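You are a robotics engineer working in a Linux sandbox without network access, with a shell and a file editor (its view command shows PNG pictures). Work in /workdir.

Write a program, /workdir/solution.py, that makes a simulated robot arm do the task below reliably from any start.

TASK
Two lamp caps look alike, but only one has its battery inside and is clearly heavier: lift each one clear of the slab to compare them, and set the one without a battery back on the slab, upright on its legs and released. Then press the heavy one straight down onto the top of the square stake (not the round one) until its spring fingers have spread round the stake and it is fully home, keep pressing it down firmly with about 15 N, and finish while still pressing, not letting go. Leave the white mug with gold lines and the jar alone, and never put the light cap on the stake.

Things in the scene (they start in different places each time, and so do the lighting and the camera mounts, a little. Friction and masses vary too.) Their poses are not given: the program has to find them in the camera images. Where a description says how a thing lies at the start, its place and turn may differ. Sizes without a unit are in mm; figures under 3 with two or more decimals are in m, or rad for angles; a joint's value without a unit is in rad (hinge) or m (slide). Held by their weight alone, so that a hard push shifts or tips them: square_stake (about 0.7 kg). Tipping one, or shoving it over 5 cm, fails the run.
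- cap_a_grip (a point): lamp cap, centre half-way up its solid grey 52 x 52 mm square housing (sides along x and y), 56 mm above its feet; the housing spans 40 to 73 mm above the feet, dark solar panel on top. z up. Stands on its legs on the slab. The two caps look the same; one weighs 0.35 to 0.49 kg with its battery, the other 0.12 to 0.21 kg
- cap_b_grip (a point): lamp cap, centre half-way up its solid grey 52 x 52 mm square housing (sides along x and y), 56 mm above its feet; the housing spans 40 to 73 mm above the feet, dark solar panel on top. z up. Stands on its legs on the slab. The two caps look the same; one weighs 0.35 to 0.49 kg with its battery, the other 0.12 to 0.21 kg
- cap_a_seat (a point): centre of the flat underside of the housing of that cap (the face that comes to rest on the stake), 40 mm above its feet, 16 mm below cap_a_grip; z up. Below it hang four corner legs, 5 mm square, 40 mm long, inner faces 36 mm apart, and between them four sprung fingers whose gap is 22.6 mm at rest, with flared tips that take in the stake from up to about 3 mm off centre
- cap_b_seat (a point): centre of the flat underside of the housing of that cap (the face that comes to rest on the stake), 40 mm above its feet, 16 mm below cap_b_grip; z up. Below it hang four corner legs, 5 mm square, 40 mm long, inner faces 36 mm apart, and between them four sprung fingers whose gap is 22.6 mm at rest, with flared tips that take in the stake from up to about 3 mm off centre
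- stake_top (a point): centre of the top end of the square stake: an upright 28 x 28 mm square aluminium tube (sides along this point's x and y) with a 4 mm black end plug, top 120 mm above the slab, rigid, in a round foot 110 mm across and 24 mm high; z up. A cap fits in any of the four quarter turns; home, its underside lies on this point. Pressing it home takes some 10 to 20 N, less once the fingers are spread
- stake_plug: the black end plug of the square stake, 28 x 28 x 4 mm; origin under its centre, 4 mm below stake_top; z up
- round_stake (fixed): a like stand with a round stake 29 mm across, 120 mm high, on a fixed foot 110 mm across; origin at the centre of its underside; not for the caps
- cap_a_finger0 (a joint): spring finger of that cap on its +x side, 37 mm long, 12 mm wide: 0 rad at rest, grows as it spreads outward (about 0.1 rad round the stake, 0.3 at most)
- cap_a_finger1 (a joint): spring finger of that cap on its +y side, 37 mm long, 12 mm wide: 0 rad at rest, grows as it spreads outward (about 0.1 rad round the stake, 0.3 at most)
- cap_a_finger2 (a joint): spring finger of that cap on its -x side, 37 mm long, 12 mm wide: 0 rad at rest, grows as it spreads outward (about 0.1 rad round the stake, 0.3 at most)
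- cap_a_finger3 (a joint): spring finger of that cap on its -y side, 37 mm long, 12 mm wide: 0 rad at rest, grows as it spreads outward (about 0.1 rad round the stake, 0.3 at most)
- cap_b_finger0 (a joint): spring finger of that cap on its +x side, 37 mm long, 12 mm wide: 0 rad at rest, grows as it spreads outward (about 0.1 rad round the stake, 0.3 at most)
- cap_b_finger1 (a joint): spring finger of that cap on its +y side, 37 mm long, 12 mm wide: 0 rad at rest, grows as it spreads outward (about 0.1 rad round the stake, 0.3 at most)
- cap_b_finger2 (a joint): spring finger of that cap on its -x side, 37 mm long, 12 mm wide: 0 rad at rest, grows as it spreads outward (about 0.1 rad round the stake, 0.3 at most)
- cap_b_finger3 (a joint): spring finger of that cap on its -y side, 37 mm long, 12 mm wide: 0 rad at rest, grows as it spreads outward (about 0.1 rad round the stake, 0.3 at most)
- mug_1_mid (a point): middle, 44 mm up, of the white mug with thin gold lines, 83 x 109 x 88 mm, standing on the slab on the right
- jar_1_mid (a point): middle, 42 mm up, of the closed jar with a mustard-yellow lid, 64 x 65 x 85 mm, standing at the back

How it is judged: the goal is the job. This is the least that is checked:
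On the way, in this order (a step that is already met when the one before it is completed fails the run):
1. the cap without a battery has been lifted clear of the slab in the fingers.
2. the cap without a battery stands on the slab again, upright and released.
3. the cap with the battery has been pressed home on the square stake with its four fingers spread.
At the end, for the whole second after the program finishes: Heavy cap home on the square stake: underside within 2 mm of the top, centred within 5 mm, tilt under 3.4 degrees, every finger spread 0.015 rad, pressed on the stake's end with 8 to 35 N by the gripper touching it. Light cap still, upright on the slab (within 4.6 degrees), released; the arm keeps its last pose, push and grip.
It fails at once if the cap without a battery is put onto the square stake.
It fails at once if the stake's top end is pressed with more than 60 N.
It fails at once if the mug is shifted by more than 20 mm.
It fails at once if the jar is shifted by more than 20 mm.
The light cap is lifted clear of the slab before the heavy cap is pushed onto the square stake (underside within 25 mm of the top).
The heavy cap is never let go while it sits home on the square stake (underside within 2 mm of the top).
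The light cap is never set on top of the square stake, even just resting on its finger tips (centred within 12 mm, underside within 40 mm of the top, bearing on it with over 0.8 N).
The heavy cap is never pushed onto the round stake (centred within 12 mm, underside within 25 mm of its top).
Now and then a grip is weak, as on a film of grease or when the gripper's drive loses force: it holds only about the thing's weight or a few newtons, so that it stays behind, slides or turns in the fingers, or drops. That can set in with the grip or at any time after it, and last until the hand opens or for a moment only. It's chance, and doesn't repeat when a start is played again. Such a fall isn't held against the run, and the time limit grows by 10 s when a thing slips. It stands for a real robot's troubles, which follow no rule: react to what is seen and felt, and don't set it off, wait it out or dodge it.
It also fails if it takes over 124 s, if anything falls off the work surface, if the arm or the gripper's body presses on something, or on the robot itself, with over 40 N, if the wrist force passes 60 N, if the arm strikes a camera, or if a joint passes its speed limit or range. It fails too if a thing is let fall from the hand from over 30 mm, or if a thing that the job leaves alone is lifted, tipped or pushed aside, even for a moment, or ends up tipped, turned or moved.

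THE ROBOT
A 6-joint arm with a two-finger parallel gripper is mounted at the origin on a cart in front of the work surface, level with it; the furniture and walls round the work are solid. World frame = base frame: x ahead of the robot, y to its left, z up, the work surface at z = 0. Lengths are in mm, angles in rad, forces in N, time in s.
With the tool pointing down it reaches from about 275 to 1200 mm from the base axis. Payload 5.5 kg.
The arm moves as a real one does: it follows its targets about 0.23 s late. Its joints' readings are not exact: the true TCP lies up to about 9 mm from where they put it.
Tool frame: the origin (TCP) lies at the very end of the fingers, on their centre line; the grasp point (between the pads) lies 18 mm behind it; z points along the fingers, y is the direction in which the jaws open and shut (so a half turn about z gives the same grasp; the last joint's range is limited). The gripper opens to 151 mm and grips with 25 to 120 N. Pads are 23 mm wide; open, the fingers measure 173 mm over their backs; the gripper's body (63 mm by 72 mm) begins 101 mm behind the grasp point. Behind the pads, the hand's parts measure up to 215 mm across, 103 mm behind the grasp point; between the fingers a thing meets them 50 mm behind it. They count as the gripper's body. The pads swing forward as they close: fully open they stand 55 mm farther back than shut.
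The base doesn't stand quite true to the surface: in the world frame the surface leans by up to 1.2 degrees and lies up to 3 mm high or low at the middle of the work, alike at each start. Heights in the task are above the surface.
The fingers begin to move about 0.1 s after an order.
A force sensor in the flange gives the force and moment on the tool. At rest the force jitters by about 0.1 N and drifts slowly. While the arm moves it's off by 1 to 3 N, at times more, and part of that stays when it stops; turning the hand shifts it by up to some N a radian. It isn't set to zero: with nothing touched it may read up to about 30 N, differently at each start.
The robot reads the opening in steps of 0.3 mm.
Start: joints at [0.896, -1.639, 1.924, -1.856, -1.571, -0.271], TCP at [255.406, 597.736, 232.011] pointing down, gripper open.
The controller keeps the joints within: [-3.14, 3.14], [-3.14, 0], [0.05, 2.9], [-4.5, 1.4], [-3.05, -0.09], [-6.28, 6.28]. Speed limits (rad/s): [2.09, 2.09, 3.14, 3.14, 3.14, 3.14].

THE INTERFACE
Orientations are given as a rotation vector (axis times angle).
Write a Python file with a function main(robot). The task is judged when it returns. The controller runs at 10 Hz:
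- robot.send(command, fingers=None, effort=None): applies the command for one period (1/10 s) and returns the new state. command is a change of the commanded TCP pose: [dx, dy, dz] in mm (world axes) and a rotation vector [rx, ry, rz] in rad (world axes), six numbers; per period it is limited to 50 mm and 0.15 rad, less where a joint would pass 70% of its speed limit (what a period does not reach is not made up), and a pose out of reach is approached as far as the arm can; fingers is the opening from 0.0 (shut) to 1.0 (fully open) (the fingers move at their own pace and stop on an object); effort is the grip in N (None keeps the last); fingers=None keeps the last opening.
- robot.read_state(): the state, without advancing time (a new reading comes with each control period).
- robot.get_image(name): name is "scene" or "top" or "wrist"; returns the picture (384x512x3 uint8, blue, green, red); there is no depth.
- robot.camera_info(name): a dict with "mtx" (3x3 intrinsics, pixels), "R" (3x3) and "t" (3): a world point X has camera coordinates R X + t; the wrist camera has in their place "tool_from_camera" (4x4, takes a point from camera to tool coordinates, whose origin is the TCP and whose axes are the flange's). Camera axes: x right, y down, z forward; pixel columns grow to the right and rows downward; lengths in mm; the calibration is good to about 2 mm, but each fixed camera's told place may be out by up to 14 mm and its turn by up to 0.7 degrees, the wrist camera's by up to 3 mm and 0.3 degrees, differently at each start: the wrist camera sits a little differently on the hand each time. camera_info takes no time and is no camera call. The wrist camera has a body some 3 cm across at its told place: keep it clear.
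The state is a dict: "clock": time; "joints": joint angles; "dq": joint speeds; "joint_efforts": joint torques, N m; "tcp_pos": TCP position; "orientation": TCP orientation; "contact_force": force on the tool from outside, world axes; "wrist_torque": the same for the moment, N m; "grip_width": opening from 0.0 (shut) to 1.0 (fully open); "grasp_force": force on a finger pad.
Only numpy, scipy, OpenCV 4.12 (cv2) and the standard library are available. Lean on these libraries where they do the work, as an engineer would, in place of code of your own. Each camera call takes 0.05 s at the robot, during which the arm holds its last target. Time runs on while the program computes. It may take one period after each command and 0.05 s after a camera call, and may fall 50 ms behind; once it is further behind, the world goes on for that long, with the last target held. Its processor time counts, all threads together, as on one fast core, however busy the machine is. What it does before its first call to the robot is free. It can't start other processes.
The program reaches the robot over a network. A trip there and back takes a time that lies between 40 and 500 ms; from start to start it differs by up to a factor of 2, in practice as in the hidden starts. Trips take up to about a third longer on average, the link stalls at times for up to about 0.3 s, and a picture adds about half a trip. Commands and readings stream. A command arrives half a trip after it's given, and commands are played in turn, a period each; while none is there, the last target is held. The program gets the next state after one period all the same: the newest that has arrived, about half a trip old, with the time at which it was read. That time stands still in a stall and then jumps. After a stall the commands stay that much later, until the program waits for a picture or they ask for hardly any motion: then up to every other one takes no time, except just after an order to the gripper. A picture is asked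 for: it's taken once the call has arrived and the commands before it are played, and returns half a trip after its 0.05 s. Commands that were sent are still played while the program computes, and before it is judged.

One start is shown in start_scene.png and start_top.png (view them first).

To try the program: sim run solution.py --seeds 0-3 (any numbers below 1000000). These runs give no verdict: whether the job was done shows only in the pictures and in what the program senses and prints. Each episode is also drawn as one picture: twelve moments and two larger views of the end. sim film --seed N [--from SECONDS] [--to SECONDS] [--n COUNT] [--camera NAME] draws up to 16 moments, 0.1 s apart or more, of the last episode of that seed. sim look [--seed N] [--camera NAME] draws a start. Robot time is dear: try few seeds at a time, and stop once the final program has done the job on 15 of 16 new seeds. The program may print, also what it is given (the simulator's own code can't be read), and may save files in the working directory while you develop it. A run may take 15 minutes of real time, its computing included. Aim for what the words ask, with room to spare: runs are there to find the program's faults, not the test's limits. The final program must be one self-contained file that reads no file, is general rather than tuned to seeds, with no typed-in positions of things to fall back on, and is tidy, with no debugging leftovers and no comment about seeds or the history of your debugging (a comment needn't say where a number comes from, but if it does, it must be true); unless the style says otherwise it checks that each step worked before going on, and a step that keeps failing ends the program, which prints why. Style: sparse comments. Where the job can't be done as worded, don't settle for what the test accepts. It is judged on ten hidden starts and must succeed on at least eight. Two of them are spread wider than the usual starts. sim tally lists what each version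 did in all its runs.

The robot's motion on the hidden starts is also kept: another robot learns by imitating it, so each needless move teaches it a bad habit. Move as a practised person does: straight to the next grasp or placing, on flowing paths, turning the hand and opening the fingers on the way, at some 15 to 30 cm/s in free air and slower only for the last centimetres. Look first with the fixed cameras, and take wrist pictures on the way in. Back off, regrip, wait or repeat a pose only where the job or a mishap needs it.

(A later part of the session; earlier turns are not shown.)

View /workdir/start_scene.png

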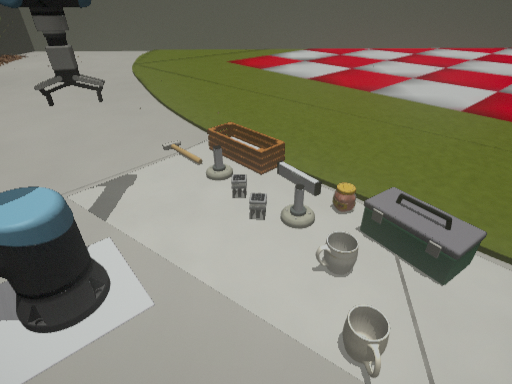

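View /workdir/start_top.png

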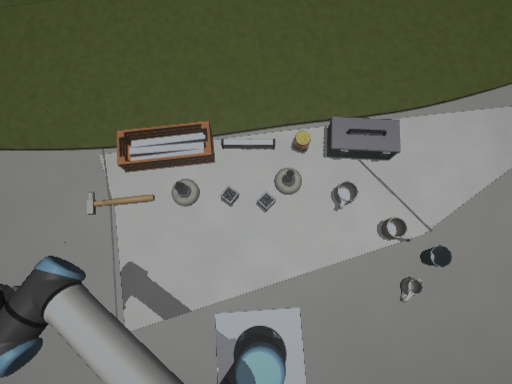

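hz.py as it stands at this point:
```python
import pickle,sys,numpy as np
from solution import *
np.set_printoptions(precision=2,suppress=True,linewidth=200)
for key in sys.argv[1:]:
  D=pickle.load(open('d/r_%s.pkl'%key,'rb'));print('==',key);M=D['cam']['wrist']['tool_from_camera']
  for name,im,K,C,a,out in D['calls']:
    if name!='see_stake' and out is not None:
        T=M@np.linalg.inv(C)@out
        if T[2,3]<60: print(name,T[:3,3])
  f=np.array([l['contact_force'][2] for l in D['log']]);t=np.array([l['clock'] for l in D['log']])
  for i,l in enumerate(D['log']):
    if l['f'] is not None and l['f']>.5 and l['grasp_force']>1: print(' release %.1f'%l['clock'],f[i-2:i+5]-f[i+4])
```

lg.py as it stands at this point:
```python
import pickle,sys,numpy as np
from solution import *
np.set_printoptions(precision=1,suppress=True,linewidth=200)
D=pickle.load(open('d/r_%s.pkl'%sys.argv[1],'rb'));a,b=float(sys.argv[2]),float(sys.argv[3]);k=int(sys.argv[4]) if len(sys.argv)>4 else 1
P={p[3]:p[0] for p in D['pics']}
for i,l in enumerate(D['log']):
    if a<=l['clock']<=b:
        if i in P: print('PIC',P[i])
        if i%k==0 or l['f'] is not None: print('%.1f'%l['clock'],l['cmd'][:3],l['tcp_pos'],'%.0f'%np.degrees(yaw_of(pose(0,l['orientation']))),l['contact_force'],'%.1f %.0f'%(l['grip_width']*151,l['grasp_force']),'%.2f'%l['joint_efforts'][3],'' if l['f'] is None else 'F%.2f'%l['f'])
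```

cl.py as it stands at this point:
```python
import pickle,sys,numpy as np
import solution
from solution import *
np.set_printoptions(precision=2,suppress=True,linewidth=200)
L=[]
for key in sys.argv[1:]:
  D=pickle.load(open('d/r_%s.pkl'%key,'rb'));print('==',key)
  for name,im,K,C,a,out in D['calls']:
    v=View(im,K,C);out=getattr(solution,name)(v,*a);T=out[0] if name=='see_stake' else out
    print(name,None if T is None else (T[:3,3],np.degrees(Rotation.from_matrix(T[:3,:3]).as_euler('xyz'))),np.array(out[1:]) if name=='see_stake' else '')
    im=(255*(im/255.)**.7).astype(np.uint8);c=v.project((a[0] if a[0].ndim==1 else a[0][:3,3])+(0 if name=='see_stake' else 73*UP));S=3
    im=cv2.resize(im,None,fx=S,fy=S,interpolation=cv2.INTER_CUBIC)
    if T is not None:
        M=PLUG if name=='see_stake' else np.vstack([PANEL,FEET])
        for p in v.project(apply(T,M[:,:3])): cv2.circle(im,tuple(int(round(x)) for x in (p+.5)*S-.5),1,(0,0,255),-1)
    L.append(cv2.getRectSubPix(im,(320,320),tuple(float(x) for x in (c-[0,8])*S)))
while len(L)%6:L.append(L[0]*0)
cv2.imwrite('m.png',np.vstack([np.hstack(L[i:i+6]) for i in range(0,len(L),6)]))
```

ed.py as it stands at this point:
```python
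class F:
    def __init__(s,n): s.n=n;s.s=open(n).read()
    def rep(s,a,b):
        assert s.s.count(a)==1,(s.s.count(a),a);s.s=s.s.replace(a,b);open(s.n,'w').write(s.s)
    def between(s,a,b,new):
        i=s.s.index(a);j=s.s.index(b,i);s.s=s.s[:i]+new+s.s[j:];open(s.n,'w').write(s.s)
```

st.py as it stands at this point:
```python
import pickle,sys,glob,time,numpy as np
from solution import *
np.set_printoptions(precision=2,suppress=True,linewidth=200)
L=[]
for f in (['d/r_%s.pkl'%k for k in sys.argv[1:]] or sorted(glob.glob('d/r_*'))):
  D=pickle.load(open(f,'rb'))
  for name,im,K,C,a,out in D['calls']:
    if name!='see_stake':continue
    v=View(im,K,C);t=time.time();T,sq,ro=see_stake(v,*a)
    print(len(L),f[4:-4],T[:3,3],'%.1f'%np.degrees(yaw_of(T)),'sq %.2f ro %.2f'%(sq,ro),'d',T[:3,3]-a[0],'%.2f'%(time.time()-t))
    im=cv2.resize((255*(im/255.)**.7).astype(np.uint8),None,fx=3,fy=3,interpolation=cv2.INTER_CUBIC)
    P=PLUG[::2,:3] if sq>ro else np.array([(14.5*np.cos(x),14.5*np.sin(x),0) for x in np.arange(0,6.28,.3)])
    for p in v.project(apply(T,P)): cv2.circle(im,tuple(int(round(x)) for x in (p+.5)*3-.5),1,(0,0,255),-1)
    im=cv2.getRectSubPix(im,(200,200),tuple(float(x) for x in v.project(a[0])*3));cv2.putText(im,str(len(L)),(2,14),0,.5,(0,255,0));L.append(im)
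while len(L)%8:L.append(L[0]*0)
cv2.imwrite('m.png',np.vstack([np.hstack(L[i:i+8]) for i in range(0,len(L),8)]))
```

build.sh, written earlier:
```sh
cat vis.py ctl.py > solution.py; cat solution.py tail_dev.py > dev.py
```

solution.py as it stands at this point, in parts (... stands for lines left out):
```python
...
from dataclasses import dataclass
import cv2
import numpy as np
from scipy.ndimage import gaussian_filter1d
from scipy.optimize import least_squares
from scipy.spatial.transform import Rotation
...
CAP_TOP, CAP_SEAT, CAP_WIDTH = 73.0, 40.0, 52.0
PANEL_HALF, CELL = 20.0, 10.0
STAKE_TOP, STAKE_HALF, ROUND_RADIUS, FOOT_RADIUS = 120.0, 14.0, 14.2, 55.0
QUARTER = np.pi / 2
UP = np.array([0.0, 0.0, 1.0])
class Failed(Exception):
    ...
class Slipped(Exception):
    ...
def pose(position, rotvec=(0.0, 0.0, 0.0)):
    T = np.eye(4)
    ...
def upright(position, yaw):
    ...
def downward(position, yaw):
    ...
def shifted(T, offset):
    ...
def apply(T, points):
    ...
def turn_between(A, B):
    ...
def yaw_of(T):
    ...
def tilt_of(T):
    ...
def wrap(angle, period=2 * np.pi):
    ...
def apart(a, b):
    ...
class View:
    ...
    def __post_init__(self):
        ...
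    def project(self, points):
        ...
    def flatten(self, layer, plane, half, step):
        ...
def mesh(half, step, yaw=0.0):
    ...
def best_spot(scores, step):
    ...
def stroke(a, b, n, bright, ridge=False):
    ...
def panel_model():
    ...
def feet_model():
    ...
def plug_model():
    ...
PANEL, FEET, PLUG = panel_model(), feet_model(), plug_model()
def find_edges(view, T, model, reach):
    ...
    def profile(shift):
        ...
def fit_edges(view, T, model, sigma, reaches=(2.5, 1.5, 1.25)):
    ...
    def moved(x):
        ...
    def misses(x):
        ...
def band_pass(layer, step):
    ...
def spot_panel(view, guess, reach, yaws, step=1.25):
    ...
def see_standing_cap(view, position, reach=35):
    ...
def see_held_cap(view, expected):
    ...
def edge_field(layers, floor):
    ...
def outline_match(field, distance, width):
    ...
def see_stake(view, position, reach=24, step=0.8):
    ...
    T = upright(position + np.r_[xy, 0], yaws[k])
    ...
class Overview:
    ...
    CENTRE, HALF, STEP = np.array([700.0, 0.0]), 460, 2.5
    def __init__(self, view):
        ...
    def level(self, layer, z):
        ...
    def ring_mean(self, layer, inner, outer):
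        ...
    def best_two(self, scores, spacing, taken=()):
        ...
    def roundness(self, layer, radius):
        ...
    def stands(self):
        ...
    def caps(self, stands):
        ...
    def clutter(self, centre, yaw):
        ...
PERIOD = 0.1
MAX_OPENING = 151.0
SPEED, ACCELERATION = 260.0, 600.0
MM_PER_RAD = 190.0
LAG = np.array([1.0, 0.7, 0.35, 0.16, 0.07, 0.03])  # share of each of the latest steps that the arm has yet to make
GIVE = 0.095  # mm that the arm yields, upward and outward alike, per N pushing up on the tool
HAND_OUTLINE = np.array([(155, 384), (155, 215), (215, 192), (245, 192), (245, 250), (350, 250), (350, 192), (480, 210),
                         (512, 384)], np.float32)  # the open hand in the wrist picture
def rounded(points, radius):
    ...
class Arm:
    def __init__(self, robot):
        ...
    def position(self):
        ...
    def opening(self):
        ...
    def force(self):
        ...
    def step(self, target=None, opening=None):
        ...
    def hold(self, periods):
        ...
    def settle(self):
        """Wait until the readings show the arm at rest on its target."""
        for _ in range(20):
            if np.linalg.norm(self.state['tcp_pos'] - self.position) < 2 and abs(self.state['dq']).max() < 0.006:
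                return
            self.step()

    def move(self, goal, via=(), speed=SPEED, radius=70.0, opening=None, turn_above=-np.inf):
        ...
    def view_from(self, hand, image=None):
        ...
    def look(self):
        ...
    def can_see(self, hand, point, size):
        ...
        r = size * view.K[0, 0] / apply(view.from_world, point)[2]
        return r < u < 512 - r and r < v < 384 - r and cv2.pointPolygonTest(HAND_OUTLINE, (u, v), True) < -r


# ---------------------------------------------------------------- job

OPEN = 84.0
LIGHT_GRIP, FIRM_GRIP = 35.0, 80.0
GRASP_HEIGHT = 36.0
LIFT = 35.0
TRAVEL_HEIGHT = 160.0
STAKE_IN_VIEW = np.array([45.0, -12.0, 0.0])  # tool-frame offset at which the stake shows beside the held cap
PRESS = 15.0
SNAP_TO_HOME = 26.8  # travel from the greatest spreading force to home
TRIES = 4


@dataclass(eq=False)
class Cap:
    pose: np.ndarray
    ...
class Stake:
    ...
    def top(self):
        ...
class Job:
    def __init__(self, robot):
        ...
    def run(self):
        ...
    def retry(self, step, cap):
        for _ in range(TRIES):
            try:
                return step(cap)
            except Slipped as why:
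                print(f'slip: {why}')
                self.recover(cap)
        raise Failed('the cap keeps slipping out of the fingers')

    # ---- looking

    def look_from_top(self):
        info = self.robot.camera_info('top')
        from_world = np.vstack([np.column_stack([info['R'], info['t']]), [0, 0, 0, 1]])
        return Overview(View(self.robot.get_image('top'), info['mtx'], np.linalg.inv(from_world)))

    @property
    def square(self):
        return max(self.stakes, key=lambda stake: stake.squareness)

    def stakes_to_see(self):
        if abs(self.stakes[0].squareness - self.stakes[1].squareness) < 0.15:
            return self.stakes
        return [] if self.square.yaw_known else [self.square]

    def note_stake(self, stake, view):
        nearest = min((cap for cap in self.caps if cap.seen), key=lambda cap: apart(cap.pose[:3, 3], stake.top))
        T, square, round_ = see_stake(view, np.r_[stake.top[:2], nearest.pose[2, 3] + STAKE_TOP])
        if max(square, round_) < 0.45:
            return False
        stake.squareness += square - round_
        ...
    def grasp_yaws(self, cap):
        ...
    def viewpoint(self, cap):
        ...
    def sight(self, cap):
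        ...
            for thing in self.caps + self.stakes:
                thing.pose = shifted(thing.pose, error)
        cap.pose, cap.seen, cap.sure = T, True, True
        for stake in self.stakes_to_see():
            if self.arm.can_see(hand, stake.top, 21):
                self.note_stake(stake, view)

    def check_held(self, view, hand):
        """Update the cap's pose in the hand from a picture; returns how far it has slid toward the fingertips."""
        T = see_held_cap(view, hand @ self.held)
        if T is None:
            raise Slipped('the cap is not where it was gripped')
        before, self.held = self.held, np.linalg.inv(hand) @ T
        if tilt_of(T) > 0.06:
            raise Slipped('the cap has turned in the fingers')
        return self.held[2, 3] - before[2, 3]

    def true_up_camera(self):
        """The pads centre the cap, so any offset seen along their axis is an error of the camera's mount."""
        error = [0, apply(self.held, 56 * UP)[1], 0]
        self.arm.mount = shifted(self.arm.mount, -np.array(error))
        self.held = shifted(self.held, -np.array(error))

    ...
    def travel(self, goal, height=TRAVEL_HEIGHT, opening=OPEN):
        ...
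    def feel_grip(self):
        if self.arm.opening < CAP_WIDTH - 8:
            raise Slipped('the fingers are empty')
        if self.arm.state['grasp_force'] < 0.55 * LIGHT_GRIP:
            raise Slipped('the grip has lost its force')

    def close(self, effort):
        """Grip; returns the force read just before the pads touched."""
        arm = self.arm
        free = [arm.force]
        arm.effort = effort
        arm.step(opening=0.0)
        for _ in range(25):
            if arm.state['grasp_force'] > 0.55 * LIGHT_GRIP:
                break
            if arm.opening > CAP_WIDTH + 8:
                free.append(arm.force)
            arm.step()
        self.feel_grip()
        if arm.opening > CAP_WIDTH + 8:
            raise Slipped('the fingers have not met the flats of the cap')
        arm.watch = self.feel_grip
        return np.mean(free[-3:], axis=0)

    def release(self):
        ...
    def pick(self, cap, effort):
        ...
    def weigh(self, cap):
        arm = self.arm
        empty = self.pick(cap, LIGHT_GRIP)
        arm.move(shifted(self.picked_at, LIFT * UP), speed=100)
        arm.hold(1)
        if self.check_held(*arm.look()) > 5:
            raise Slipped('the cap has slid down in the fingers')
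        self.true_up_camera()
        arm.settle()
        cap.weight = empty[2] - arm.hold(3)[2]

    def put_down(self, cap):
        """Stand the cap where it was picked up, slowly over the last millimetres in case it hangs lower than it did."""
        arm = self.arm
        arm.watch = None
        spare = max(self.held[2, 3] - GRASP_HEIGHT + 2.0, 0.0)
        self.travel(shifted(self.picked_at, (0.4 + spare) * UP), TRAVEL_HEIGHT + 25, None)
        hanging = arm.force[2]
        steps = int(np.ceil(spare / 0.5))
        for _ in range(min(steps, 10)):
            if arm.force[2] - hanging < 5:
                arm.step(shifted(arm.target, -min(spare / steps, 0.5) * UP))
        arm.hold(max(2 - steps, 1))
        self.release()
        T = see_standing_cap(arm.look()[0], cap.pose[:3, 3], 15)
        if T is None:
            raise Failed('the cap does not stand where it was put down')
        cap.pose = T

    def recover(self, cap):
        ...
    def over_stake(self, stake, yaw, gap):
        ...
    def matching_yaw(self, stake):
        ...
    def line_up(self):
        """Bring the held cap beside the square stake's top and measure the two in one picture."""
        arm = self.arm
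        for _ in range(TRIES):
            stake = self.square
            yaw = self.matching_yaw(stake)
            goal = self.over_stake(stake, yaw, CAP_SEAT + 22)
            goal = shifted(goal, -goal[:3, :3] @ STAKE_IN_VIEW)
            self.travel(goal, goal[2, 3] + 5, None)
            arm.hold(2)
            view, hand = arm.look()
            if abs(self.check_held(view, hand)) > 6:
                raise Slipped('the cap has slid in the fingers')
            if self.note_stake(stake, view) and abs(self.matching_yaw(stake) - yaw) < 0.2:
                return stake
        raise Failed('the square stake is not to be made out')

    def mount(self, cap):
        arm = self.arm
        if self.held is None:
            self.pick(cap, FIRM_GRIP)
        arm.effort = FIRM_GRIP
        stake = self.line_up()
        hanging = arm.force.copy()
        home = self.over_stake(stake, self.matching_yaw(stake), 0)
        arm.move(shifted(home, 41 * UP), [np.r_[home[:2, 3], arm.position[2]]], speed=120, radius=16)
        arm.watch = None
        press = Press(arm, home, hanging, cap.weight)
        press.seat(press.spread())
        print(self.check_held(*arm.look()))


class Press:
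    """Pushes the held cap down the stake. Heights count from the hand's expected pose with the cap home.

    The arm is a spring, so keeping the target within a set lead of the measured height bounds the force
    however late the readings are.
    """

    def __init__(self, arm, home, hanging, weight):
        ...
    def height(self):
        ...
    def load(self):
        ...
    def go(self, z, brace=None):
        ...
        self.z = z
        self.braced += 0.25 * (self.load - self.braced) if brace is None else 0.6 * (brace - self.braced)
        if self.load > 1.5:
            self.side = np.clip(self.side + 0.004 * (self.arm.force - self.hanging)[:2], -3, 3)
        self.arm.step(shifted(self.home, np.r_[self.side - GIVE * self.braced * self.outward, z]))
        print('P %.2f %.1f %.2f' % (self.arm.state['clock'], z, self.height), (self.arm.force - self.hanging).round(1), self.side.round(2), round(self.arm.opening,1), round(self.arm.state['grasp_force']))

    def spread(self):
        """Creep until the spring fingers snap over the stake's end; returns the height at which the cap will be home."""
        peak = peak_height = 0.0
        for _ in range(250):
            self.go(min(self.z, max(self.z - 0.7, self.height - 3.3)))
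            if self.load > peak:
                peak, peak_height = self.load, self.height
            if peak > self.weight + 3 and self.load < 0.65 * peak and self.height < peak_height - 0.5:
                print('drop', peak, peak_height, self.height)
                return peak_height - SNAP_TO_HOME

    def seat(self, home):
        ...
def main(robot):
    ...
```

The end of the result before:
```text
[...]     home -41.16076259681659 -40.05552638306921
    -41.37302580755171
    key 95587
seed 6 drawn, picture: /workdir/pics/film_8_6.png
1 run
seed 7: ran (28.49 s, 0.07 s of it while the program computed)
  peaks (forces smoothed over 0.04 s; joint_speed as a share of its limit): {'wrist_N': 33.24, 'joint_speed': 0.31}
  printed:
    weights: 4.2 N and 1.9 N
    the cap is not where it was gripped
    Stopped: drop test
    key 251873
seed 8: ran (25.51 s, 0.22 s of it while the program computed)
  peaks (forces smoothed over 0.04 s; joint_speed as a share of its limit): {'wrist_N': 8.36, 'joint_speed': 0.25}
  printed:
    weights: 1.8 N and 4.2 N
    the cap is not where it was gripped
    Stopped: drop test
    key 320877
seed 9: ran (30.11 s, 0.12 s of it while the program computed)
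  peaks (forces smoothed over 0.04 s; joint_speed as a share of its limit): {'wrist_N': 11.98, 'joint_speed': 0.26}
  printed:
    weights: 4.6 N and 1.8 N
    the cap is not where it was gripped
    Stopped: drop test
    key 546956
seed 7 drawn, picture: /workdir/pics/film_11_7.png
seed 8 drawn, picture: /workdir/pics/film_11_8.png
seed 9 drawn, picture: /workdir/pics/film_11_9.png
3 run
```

```bash
cd /workdir; cat > dp.py <<'E'
import pickle,sys,cv2,numpy as np
R=[]
for k in sys.argv[1:]:
    D=pickle.load(open('d/r_%s.pkl'%k,'rb'));P=[p[1] for p in D['pics'][-3:]]
    R.append(np.hstack([P[0]]+[cv2.resize(p[110:302,130:386],None,fx=2,fy=2,interpolation=cv2.INTER_CUBIC) for p in P[1:]]))
cv2.imwrite('m.png',np.vstack(R))
E
python3 dp.py 251873 320877 546956; python3 hz.py 251873 320877 546956 95587
```

View /workdir/m.png

View /workdir/pics/film_8_6.png

```text
== 251873
see_held_cap [-0.48 -0.83 36.39]
see_standing_cap [ 0.36 -1.5  35.77]
see_held_cap [-0.09 -0.87 34.42]
see_standing_cap [ 0.86 -0.93 34.66]
 release 8.3 [-4.03 -4.26 -3.86 -3.71  2.83  0.21  0.  ]
 release 16.4 [-1.48 -2.26 -1.73 18.88 35.84 -0.14  0.  ]
== 320877
see_held_cap [ 1.34 -0.77 38.78]
see_standing_cap [ 1.89 -1.39 37.88]
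see_held_cap [-0.77 -0.92 36.45]
 release 8.9 [-1.43 -1.49 -1.49 -1.34 -0.85  0.05  0.  ]
== 546956
see_held_cap [-0.25  1.24 38.04]
see_standing_cap [-0.13  0.56 37.91]
see_held_cap [ 0.39  1.03 36.14]
see_standing_cap [ 0.15  0.59 36.32]
 release 8.8 [-4.48 -4.26 -4.34 -4.36  1.16  0.19  0.  ]
 release 16.6 [-1.9  -1.99 -1.82 -2.11  0.39  0.01  0.  ]
== 95587
see_held_cap [-0.75  0.86 36.68]
see_standing_cap [ 0.95  0.14 35.75]
see_held_cap [-0.87  0.82 35.71]
see_held_cap [-0.79  0.84 36.67]
see_held_cap [ 0.37  0.73 -4.7 ]
 release 8.2 [-1.65 -1.35 -1.59 -1.83 -1.45  0.08  0.  ]
```

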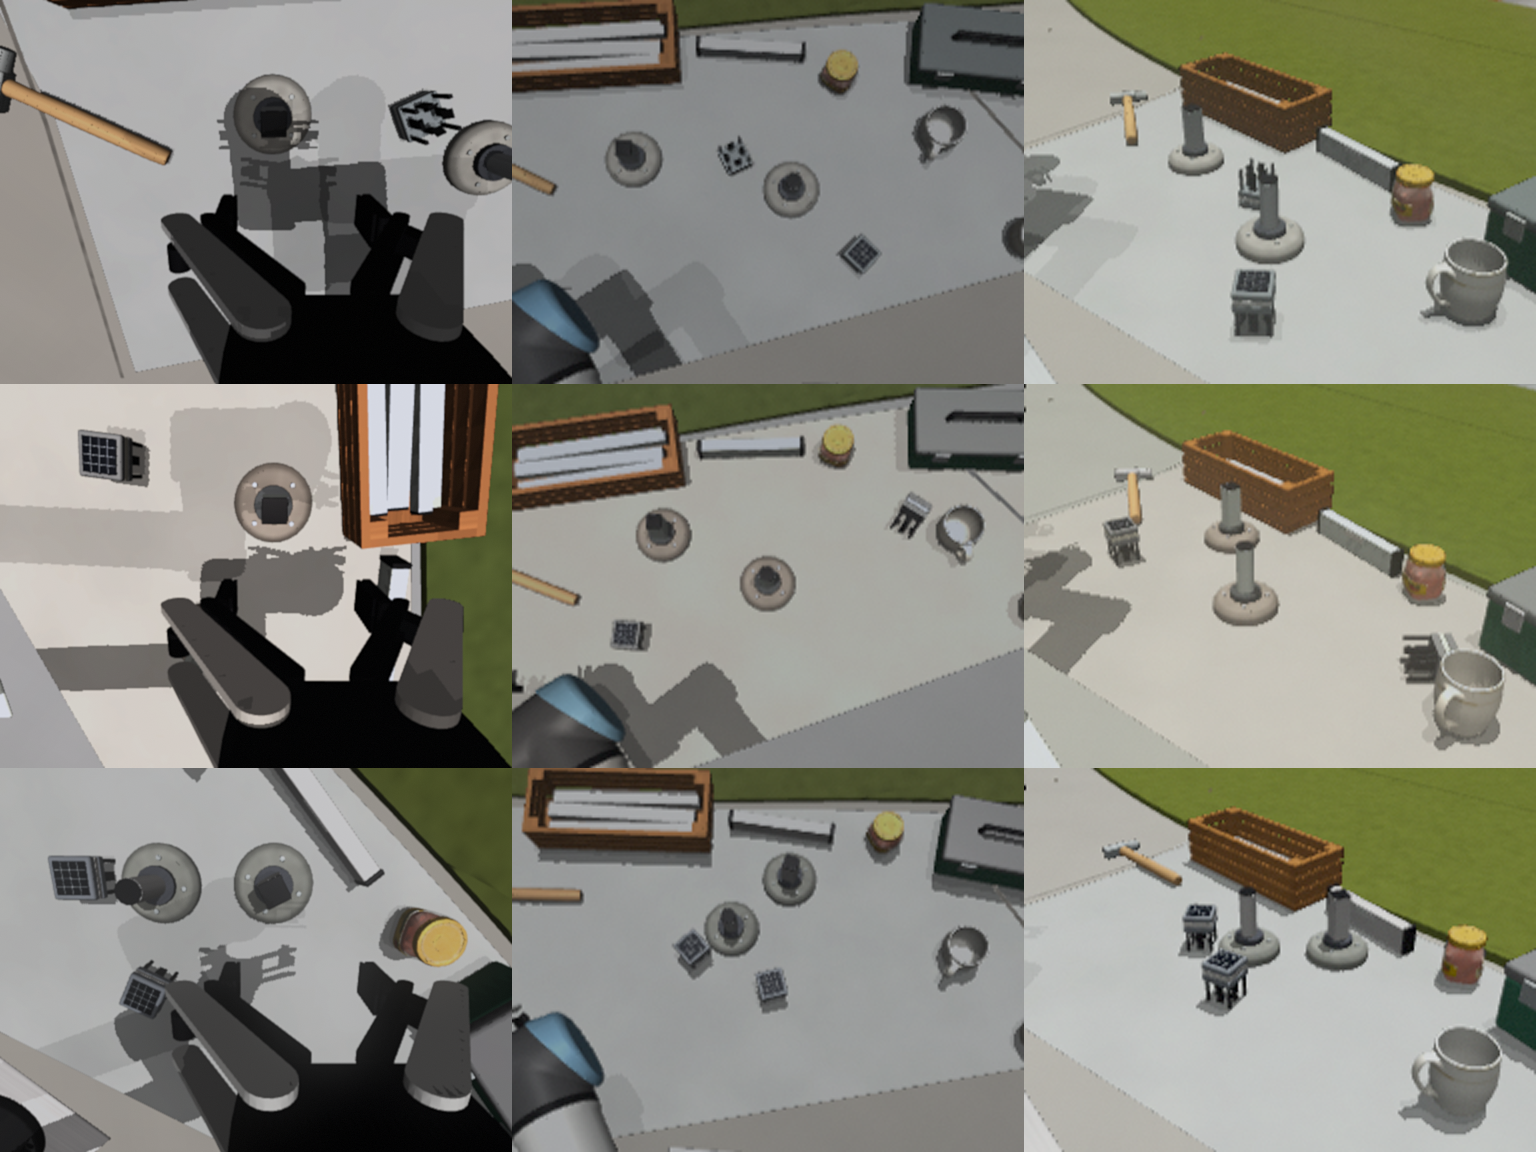

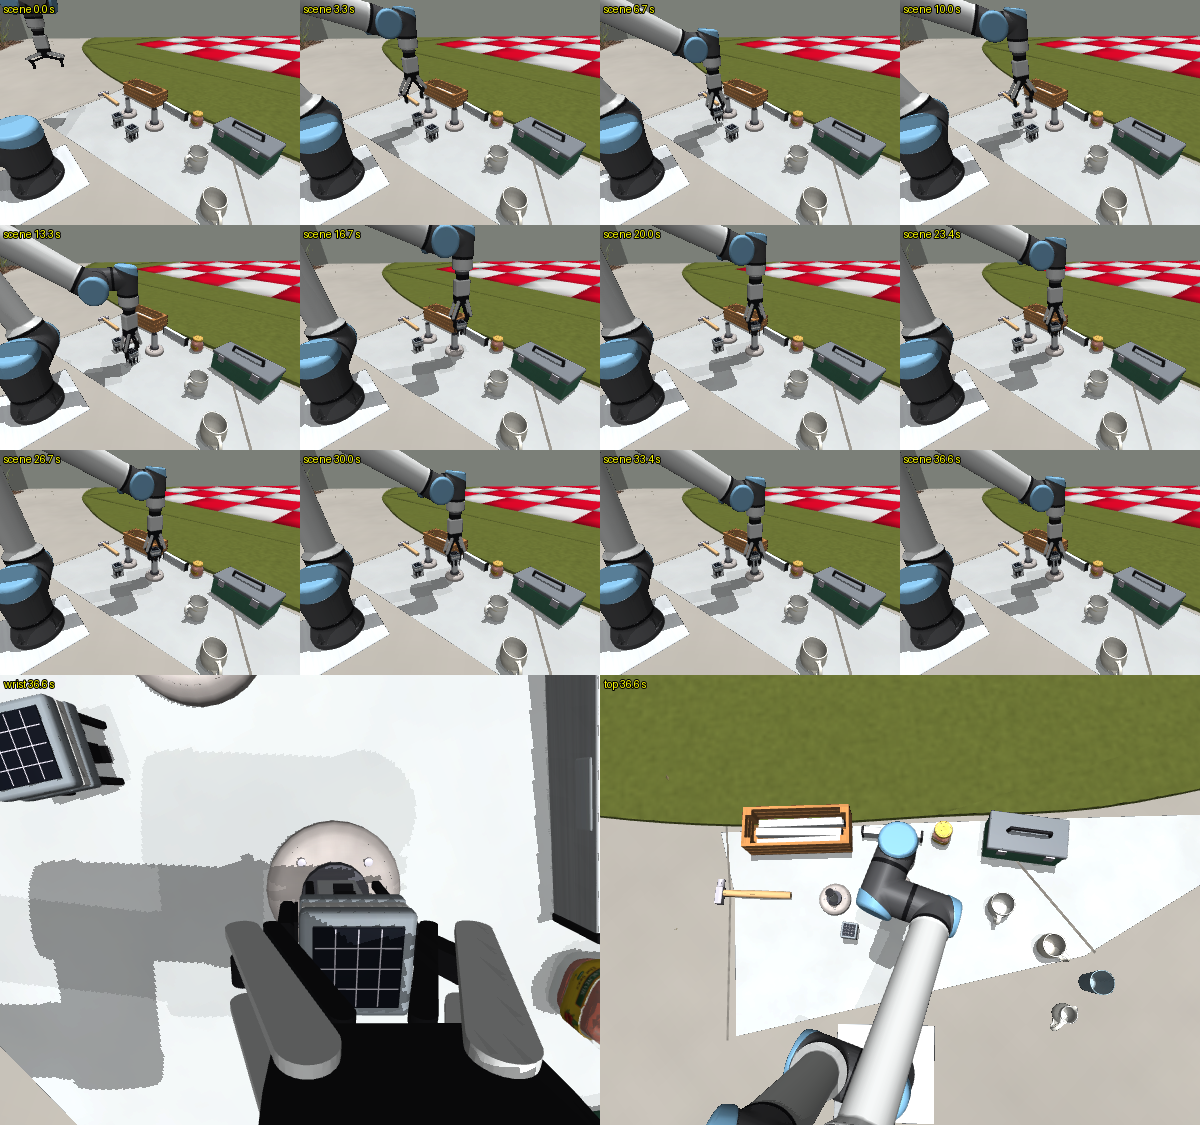

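```bash
cd /workdir; python3 lg.py 251873 12.3 17.5 1; python3 cl.py 251873
```

```text
12.4 [ -1.1  -1.9 -21. ] [ 408.7 -177.   202.5] 45 [  5.1 -17.    2.6] 83.9 0 -4.77 
12.5 [ -0.1  -0.2 -17.9] [ 402.9 -187.4  184.3] 45 [  4.5 -17.9   2.5] 83.9 0 -4.72 
12.6 [  0.    0.  -14.6] [ 397.7 -196.6  163.5] 45 [  5.1 -18.4   2. ] 83.9 0 -4.65 
12.7 [  0.    0.  -11.4] [ 393.7 -203.5  141.5] 45 [  4.9 -17.5   1.4] 83.9 0 -4.50 
12.8 [ 0.   0.  -8.1] [ 391.1 -207.8  120. ] 45 [  4.7 -17.8   1.7] 83.9 0 -4.36 
12.9 [ 0.   0.  -4.8] [ 389.5 -210.1  100.3] 45 [  4.3 -16.9   1.7] 83.9 0 -4.28 
13.0 [ 0.   0.  -1.7] [ 388.7 -211.    83.2] 45 [  5.  -17.    1.8] 83.9 0 -4.22 
13.1 [0. 0. 0.] [ 388.2 -211.3   69. ] 45 [  5.1 -18.3   1.7] 83.9 0 -4.17 
13.2 [0. 0. 0.] [ 388.  -211.4   58. ] 45 [  5.1 -17.5   1.9] 83.9 0 -4.13 
13.3 [0. 0. 0.] [ 387.8 -211.3   50.2] 45 [  5.3 -17.9   1.2] 83.9 0 -4.12 F0.00
13.4 [0. 0. 0.] [ 387.7 -211.3   45.4] 45 [  5.3 -18.1   1.7] 83.9 0 -4.17 
13.5 [0. 0. 0.] [ 387.7 -211.3   43.1] 45 [  5.5 -17.9   1.8] 83.9 0 -4.28 
13.6 [0. 0. 0.] [ 387.7 -211.3   42. ] 45 [  5.5 -17.9   1.9] 80.2 0 -4.36 
13.7 [0. 0. 0.] [ 387.7 -211.3   41.5] 45 [  5.3 -17.8   1.9] 64.4 0 -4.42 
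13.8 [0. 0. 0.] [ 387.9 -211.5   41.5] 45 [  6.8 -18.6   7.4] 51.4 36 -2.87 
13.9 [0.  0.  2.7] [ 388.  -211.7   41.6] 45 [  4.6 -16.8   8.8] 51.4 36 -3.97 
14.0 [0. 0. 8.] [ 388.  -211.7   41.6] 45 [  4.4 -16.6   9.4] 51.4 37 -4.05 
14.1 [0.  0.  9.5] [ 388.  -211.7   41.6] 45 [  4.2 -16.3   9.7] 51.4 37 -4.08 
14.2 [0.  0.  8.2] [ 388.  -211.6   41.7] 45 [  5.7 -18.6   2.4] 51.4 36 -3.82 
14.3 [0.  0.  4.9] [ 387.6 -211.2   43. ] 45 [  4.8 -17.6  -0.4] 51.4 36 -4.36 
14.4 [0.  0.  1.6] [ 387.5 -211.1   47.4] 45 [  5.4 -17.4  -1.2] 51.4 36 -4.37 
14.5 [0. 0. 0.] [ 387.6 -211.2   54.3] 45 [  5.1 -17.7  -0.4] 51.4 36 -4.55 
PIC wrist
15.0 [0. 0. 0.] [ 387.7 -211.3   75.3] 45 [  5.4 -18.1   0.1] 51.4 36 -4.69 
15.1 [0. 0. 0.] [ 387.6 -211.3   75.7] 45 [  5.4 -17.7   0.5] 51.7 19 -4.70 
15.2 [0. 0. 0.] [ 387.6 -211.2   75.8] 45 [  5.2 -17.8  -0. ] 51.1 44 -4.64 
15.2 [0. 0. 0.] [ 387.6 -211.2   75.9] 45 [  5.6 -17.8  -0.1] 51.1 44 -4.64 
15.4 [0. 0. 0.] [ 387.6 -211.2   76. ] 45 [  5.3 -17.8   0.1] 51.1 44 -4.63 
15.5 [0. 0. 0.] [ 387.6 -211.2   76. ] 45 [  5.5 -18.    0.1] 51.1 44 -4.63 
15.6 [ 0.   0.  -2.5] [ 387.6 -211.2   76. ] 45 [  5.3 -17.7  -0.2] 51.1 44 -4.62 
15.7 [ 0.   0.  -7.6] [ 387.6 -211.2   76. ] 45 [  5.3 -17.8   0. ] 51.1 44 -4.62 
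15.8 [  0.    0.  -10.4] [ 387.6 -211.2   75.9] 45 [  5.4 -17.8   0.1] 51.1 44 -4.73 
15.9 [ 0.   0.  -7.6] [ 387.7 -211.3   75.1] 45 [  5.1 -17.5   0.7] 51.1 44 -4.93 
16.0 [ 0.   0.  -4.6] [ 387.7 -211.4   72. ] 45 [  5.  -17.8   1.4] 51.1 44 -4.99 
16.1 [ 0.   0.  -1.5] [ 387.8 -211.4   65.9] 45 [  4.9 -18.    1.1] 51.1 44 -4.75 
16.2 [ 0.   0.  -0.4] [ 387.7 -211.4   58.4] 45 [  5.5 -17.6   0.4] 51.1 44 -4.52 
16.3 [0. 0. 0.] [ 387.7 -211.3   51.6] 45 [  5.3 -17.6  -0.4] 51.1 44 -4.37 
16.4 [0. 0. 0.] [ 387.6 -211.2   46.8] 45 [  5.4 -17.5   0.1] 51.1 44 -4.40 F0.56
16.5 [0. 0. 0.] [ 387.8 -211.6   44.4] 45 [  3.6 -14.3  20.7] 51.1 46 -3.27 
16.6 [0. 0. 0.] [ 388.7 -212.4   44. ] 45 [-1.8 -9.6 37.7] 51.1 48 -3.82 
PIC wrist
17.1 [0. 0. 3.] [ 387.7 -211.3   41.5] 45 [  5.5 -17.8   1.7] 83.9 0 -4.45 F0.56
17.1 [0.  0.  8.8] [ 387.7 -211.3   41.5] 45 [  5.5 -18.    1.9] 83.9 0 -4.45 
17.2 [ 0.   0.  14.6] [ 387.7 -211.3   41.6] 45 [  5.4 -17.9   1.7] 83.9 0 -4.32 
17.4 [ 0.   0.  20.5] [ 387.6 -211.3   42.7] 45 [  5.3 -17.7   1.4] 83.9 0 -4.05 
17.4 [ 0.9  2.3 25.1] [ 387.6 -211.2   46.6] 45 [  5.2 -18.1   0.5] 83.9 0 -3.93 
== 251873
see_standing_cap (array([516.61, 121.14,   3.42]), array([-0.01,  0.01, 39.15])) 
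see_stake (array([584.44, 226.99, 125.89]), array([-0.  ,  0.  , -0.15])) [0.7  0.62]
see_held_cap (array([515.72, 121.48,  32.95]), array([ 0.  ,  0.6 , 39.13])) 
see_standing_cap (array([516.48, 121.88,   4.1 ]), array([-0.02,  0.03, 39.11])) 
see_standing_cap (array([ 387.71, -211.33,    5.11]), array([ -0.01,  -0.02, -44.7 ])) 
see_stake (array([519.31, -83.86, 125.11]), array([0., 0., 0.])) [0.41 0.55]
see_held_cap (array([ 387.63, -211.37,   36.61]), array([-0.01,  1.4 , 45.44])) 
see_standing_cap (array([ 388.28, -210.68,    6.92]), array([ -0.05,  -0.03, -44.61])) 
see_held_cap None
```

```bash
cd /workdir; python3 - <<'E'
from ed import F
c=F('ctl.py')
c.rep("LIGHT_GRIP, FIRM_GRIP = 35.0, 80.0","LIGHT_GRIP, FIRM_GRIP = 25.0, 80.0")
c.between("    def check_held","    def true_up",'''    def find_held(self, view, hand):
        """Update the cap's pose in the hand from a picture; returns its pose in the world."""
        T = see_held_cap(view, hand @ self.held)
        if T is None:
            raise Slipped('the cap is not where it was gripped')
        self.held = np.linalg.inv(hand) @ T
        return T

    def check_held(self, view, hand, allowed):
        if tilt_of(self.find_held(view, hand)) > 0.05:
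            raise Slipped('the cap has turned in the fingers')
        if self.held[2, 3] - GRASP_HEIGHT > allowed:
            raise Slipped('the cap has slid down in the fingers')

''')
c.rep("""            if abs(self.check_held(view, hand)) > 6:
                raise Slipped('the cap has slid in the fingers')
""","            self.check_held(view, hand, 12)\n")
c.rep("< 0.55 * LIGHT_GRIP:\n            raise","< 0.7 * LIGHT_GRIP:\n            raise")
c.rep("> 0.55 * LIGHT_GRIP:","> 0.85 * LIGHT_GRIP:")
c.between("        arm.hold(1)\n        if self.check_held","    def put_down",'''        arm.settle()
        cap.weight = empty[2] - arm.hold(3)[2]
        self.check_held(*arm.look(), 12)
        self.true_up_camera()

''')
c.rep("abs(self.state['dq']).max() < 0.006","abs(self.state['dq']).max() < 0.02")
c.rep("""        arm.watch = None
        spare =""","""        arm.watch, arm.effort = None, LIGHT_GRIP
        spare =""")
c.between("        stake = self.line_up()\n        hanging","class Press",'''        for _ in range(TRIES):
            if self.press_on(self.line_up(), cap.weight):
                print('the heavy cap is home and held down')
                return
            print('the cap is stuck above the stake; lining up again')
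        raise Failed('the cap will not go onto the stake')

    def press_on(self, stake, weight):
        """Press the cap home and keep pressing; False if it jams on the way."""
        arm = self.arm
        hanging = arm.force.copy()
        home = self.over_stake(stake, self.matching_yaw(stake), 0)
        arm.move(shifted(home, 41 * UP), [np.r_[home[:2, 3], arm.position[2]]], speed=120, radius=16)
        arm.watch = None

        def gap():
            seat = apply(self.find_held(*arm.look()), CAP_SEAT * UP)
            return seat[2] - stake.top[2] if apart(seat, stake.top) < 10 else np.inf

        press = Press(arm, home, hanging, weight)
        for _ in range(TRIES):
            bottom = press.spread()
            if bottom is None and gap() > 10:
                return False
            if press.seat(bottom) and gap() < 10 and press.firm:
                return True
        raise Failed('the cap does not stay pressed home')


''')
c.between("    def spread(","def main",'''    @property
    def firm(self):
        return abs(self.load - self.weight - PRESS) < 3

    def spread(self):
        """Creep until the spring fingers snap over the stake's end.

        Returns the height at which the cap will then be home, or None if something stops it first.
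        """
        peak = peak_height = 0.0
        while self.height > -PALM_SLACK:
            if self.load > JAM:
                self.go(self.height - GIVE * PRESS)
                return None
            self.go(min(self.z, max(self.z - 0.7, self.height - 3.2)))
            if self.load > peak:
                peak, peak_height = self.load, self.height
            if peak > self.weight + 3 and self.load < 0.65 * peak and self.height < peak_height - 0.5:
                print('drop', peak, peak_height, self.height)
                return peak_height - SNAP_TO_HOME
        raise Slipped('nothing bears the cap')

    def seat(self, bottom):
        """Slide down to just above home, then lean on the cap until the force is right and steady.

        Should the cap slide in the fingers, the hand follows until its palm bears on it.
        """
        if bottom is None:
            bottom = self.height
        else:
            for z in np.interp(-np.cos(np.linspace(0, np.pi, 10)[1:]), (-1, 1), (self.z, bottom + 0.5)):
                self.go(z)
        want = PRESS + self.weight
        lead, heights = GIVE * want, []
        for _ in range(250):
            if self.load > 0.6 * want:
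                lead = np.clip(lead + 0.05 * GIVE * (want - self.load), 1, 3)
                self.go(self.height - lead, want)
            elif self.height < bottom - 2:
                self.go(min(self.z, max(self.z - 0.7, self.height - 3)))
            else:
                z = max(self.z - 0.3, min(self.height, bottom + 0.3) - lead)
                self.go(z, max(self.load, (bottom - z) / GIVE) if self.height > bottom - 0.5 else None)
            heights = heights + [self.height] if self.firm else []
            if len(heights) >= 5 and np.ptp(heights[-5:]) < 0.1:
                print('home', self.height, bottom)
                return True
            if self.height < -PALM_SLACK - SNAP_TO_HOME:
                break
        return False


''')
c.rep("PRESS = 15.0\n","PRESS, JAM = 15.0, 28.0\nPALM_SLACK = 45.0  # how far a cap can slide up between the fingers\n")
E
sh build.sh; sim run dev.py --seeds 10-15 > o.txt; grep -v '^    P' o.txt; python3 st.py
```

View /workdir/m.png

```text
seed 10: ran (27.33 s, 0.31 s of it while the program computed)
  peaks (forces smoothed over 0.04 s; joint_speed as a share of its limit): {'wrist_N': 18.17, 'joint_speed': 0.24}
  printed:
    weights: 1.9 N and 4.1 N
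    drop 12.095109670853425 29.966595418933643 28.984045547575782
    home 2.9793354407037995 3.1665954189336425
    the heavy cap is home and held down
    key 187517
seed 11: ran (34.78 s, 0.2 s of it while the program computed)
  peaks (forces smoothed over 0.04 s; joint_speed as a share of its limit): {'wrist_N': 43.09, 'joint_speed': 0.28}
  printed:
    slip: the grip has lost its force
    weights: 1.7 N and 3.8 N
    drop 12.399280241395198 28.68920330895106 27.637464230062175
    home 1.6905806730099435 1.8892033089510605
    home 1.6859324440235746 1.6598428875035687
    the heavy cap is home and held down
    key 275345
seed 12: ran (31.32 s, 0.24 s of it while the program computed)
  peaks (forces smoothed over 0.04 s; joint_speed as a share of its limit): {'wrist_N': 16.77, 'joint_speed': 0.29}
  printed:
    weights: 4.4 N and 2.0 N
    drop 12.300231670702697 25.401500246562655 24.061393396173607
    home -1.477605763763243 -1.3984997534373456
    the heavy cap is home and held down
    key 212731
seed 13: ran (30.36 s, 0.12 s of it while the program computed)
  peaks (forces smoothed over 0.04 s; joint_speed as a share of its limit): {'wrist_N': 15.54, 'joint_speed': 0.25}
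  printed:
    weights: 4.0 N and 1.9 N
    drop 11.92484819228773 28.167300987307982 26.965879385288048
    home 1.2690711038963247 1.3673009873079813
    the heavy cap is home and held down
    key 912135
seed 14: ran (29.19 s, 0.08 s of it while the program computed)
  peaks (forces smoothed over 0.04 s; joint_speed as a share of its limit): {'wrist_N': 16.48, 'joint_speed': 0.38}
  printed:
    weights: 3.6 N and 1.6 N
    drop 12.87738423721761 27.467810958321042 26.203763314034138
    home 0.5742613799319453 0.6678109583210414
    the heavy cap is home and held down
    key 921515
seed 15: ran (36.19 s, 0.13 s of it while the program computed)
  peaks (forces smoothed over 0.04 s; joint_speed as a share of its limit): {'wrist_N': 39.52, 'joint_speed': 0.27}
  printed:
    slip: the grip has lost its force
    weights: 2.0 N and 4.2 N
    drop 11.40368579908094 24.38264825928745 22.83750824541484
    home -2.772451254316665 -2.417351740712551
    home -2.7685875306947745 -2.7762936145702364
    the heavy cap is home and held down
    key 554015
seed 10 drawn, picture: /workdir/pics/film_17_10.png
seed 11 drawn, picture: /workdir/pics/film_17_11.png
seed 12 drawn, picture: /workdir/pics/film_17_12.png
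seed 13 drawn, picture: /workdir/pics/film_17_13.png
seed 14 drawn, picture: /workdir/pics/film_17_14.png
seed 15 drawn, picture: /workdir/pics/film_17_15.png
6 run
0 187517 [667.84  81.74 121.94] 0.0 sq 0.51 ro 0.93 d [3.2 2.4 0. ] 0.10
1 187517 [ 565.54 -132.    126.48] 21.8 sq 0.83 ro 0.54 d [0.91 1.16 3.24] 0.13
2 187517 [ 565.32 -134.64  123.21] 23.0 sq 0.91 ro 0.60 d [-0.22 -2.64 -0.03] 0.11
3 212731 [636.55  55.65 126.65] -9.2 sq 0.90 ro 0.57 d [ 0.21 -2.72  0.15] 0.10
4 212731 [639.53  56.42 129.11] -10.7 sq 0.77 ro 0.60 d [2.98 0.77 2.08] 0.10
5 251873 [584.44 226.99 125.89] -0.2 sq 0.70 ro 0.62 d [-2.17  3.35  2.47] 0.10
6 251873 [519.31 -83.86 125.11] 0.0 sq 0.41 ro 0.55 d [-4.8  0.   0. ] 0.08
7 275345 [ 522.28 -320.22  126.45] 28.2 sq 0.92 ro 0.56 d [-9.19 -0.93  3.02] 0.10
8 275345 [ 521.62 -320.85  126.9 ] 28.6 sq 0.90 ro 0.56 d [-0.66 -0.64  3.47] 0.11
9 320877 [642.66 186.48 124.91] -3.6 sq 0.88 ro 0.62 d [-3.39 -8.3   1.37] 0.10
10 399900 [628.29 166.11 119.42] 0.0 sq 0.48 ro 0.93 d [1.6 0.8 0. ] 0.08
11 399900 [673.9  -95.02 127.04] 13.4 sq 0.88 ro 0.56 d [-7.8   4.67  3.52] 0.11
12 399900 [674.2  -93.78 125.23] 12.5 sq 0.85 ro 0.56 d [-0.63  1.71  1.7 ] 0.09
13 546956 [586.97  76.81 125.26] 0.0 sq 0.50 ro 0.92 d [2.4 4.  0. ] 0.08
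14 554015 [ 601.73 -294.79  129.13] 21.3 sq 0.81 ro 0.59 d [-3.11 -6.88 -1.61] 0.08
15 554015 [ 601.17 -292.93  134.31] 20.0 sq 0.67 ro 0.47 d [-0.56  1.86  3.57] 0.09
16 58062 [564.37 270.39 122.08] 0.0 sq 0.50 ro 0.70 d [0.8 0.  0. ] 0.06
17 58062 [ 656.86 -197.45  127.37] 6.1 sq 0.87 ro 0.45 d [-4.21 -5.34  5.29] 0.11
18 58062 [ 657.85 -198.92  127.66] 5.4 sq 0.86 ro 0.55 d [ 0.97 -1.    5.58] 0.09
19 831475 [668.17 113.86 120.99] 13.5 sq 0.84 ro 0.55 d [1.51 0.58 2.63] 0.11
20 831475 [667.07 113.6  122.87] 13.5 sq 0.80 ro 0.51 d [-1.58  0.3   2.84] 0.11
21 893227 [557.83 -86.09 128.37] 0.0 sq 0.42 ro 0.60 d [-14.4  -6.4   0. ] 0.09
22 893227 [561.03 -86.89 129.47] 0.0 sq 0.45 ro 0.74 d [-11.2  -7.2   0. ] 0.08
23 893227 [603.85 173.29 124.22] 11.8 sq 0.69 ro 0.42 d [-8.38 -4.52  1.75] 0.10
24 893227 [603.64 172.54 122.4 ] 12.1 sq 0.70 ro 0.43 d [-8.59 -5.27 -0.06] 0.10
25 893227 [603.66 172.57 122.57] 12.2 sq 0.69 ro 0.44 d [-8.56 -5.24  0.11] 0.11
26 89654 [534.12 306.49 121.44] 0.0 sq 0.47 ro 0.79 d [-4.   5.6  0. ] 0.09
27 89654 [650.29 -61.5  122.07] 13.6 sq 0.86 ro 0.58 d [-0.34  2.61  0.38] 0.10
28 89654 [652.3  -62.35 124.23] 12.9 sq 0.76 ro 0.52 d [ 1.62 -0.97  2.53] 0.10
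29 912135 [676.72  23.42 126.34] -11.0 sq 0.89 ro 0.56 d [-1.09  1.16  3.83] 0.10
30 912135 [674.07  24.2  126.87] -10.9 sq 0.89 ro 0.57 d [-2.64  0.77  3.11] 0.08
31 921515 [565.16 265.42 124.03] 27.9 sq 0.90 ro 0.57 d [-1.31 -1.92 -0.35] 0.09
32 921515 [565.11 266.59 122.81] 27.1 sq 0.86 ro 0.57 d [-0.05  1.17 -0.85] 0.08
33 95587 [569.1  186.77 124.17] 0.0 sq 0.49 ro 0.86 d [0.8 0.  0. ] 0.08
34 95587 [607.98 -28.72 125.66] -16.4 sq 0.88 ro 0.57 d [-10.32  -2.99   0.44] 0.11
35 95587 [607.85 -29.11 128.17] -16.9 sq 0.80 ro 0.54 d [-0.13 -0.38  2.95] 0.09
```

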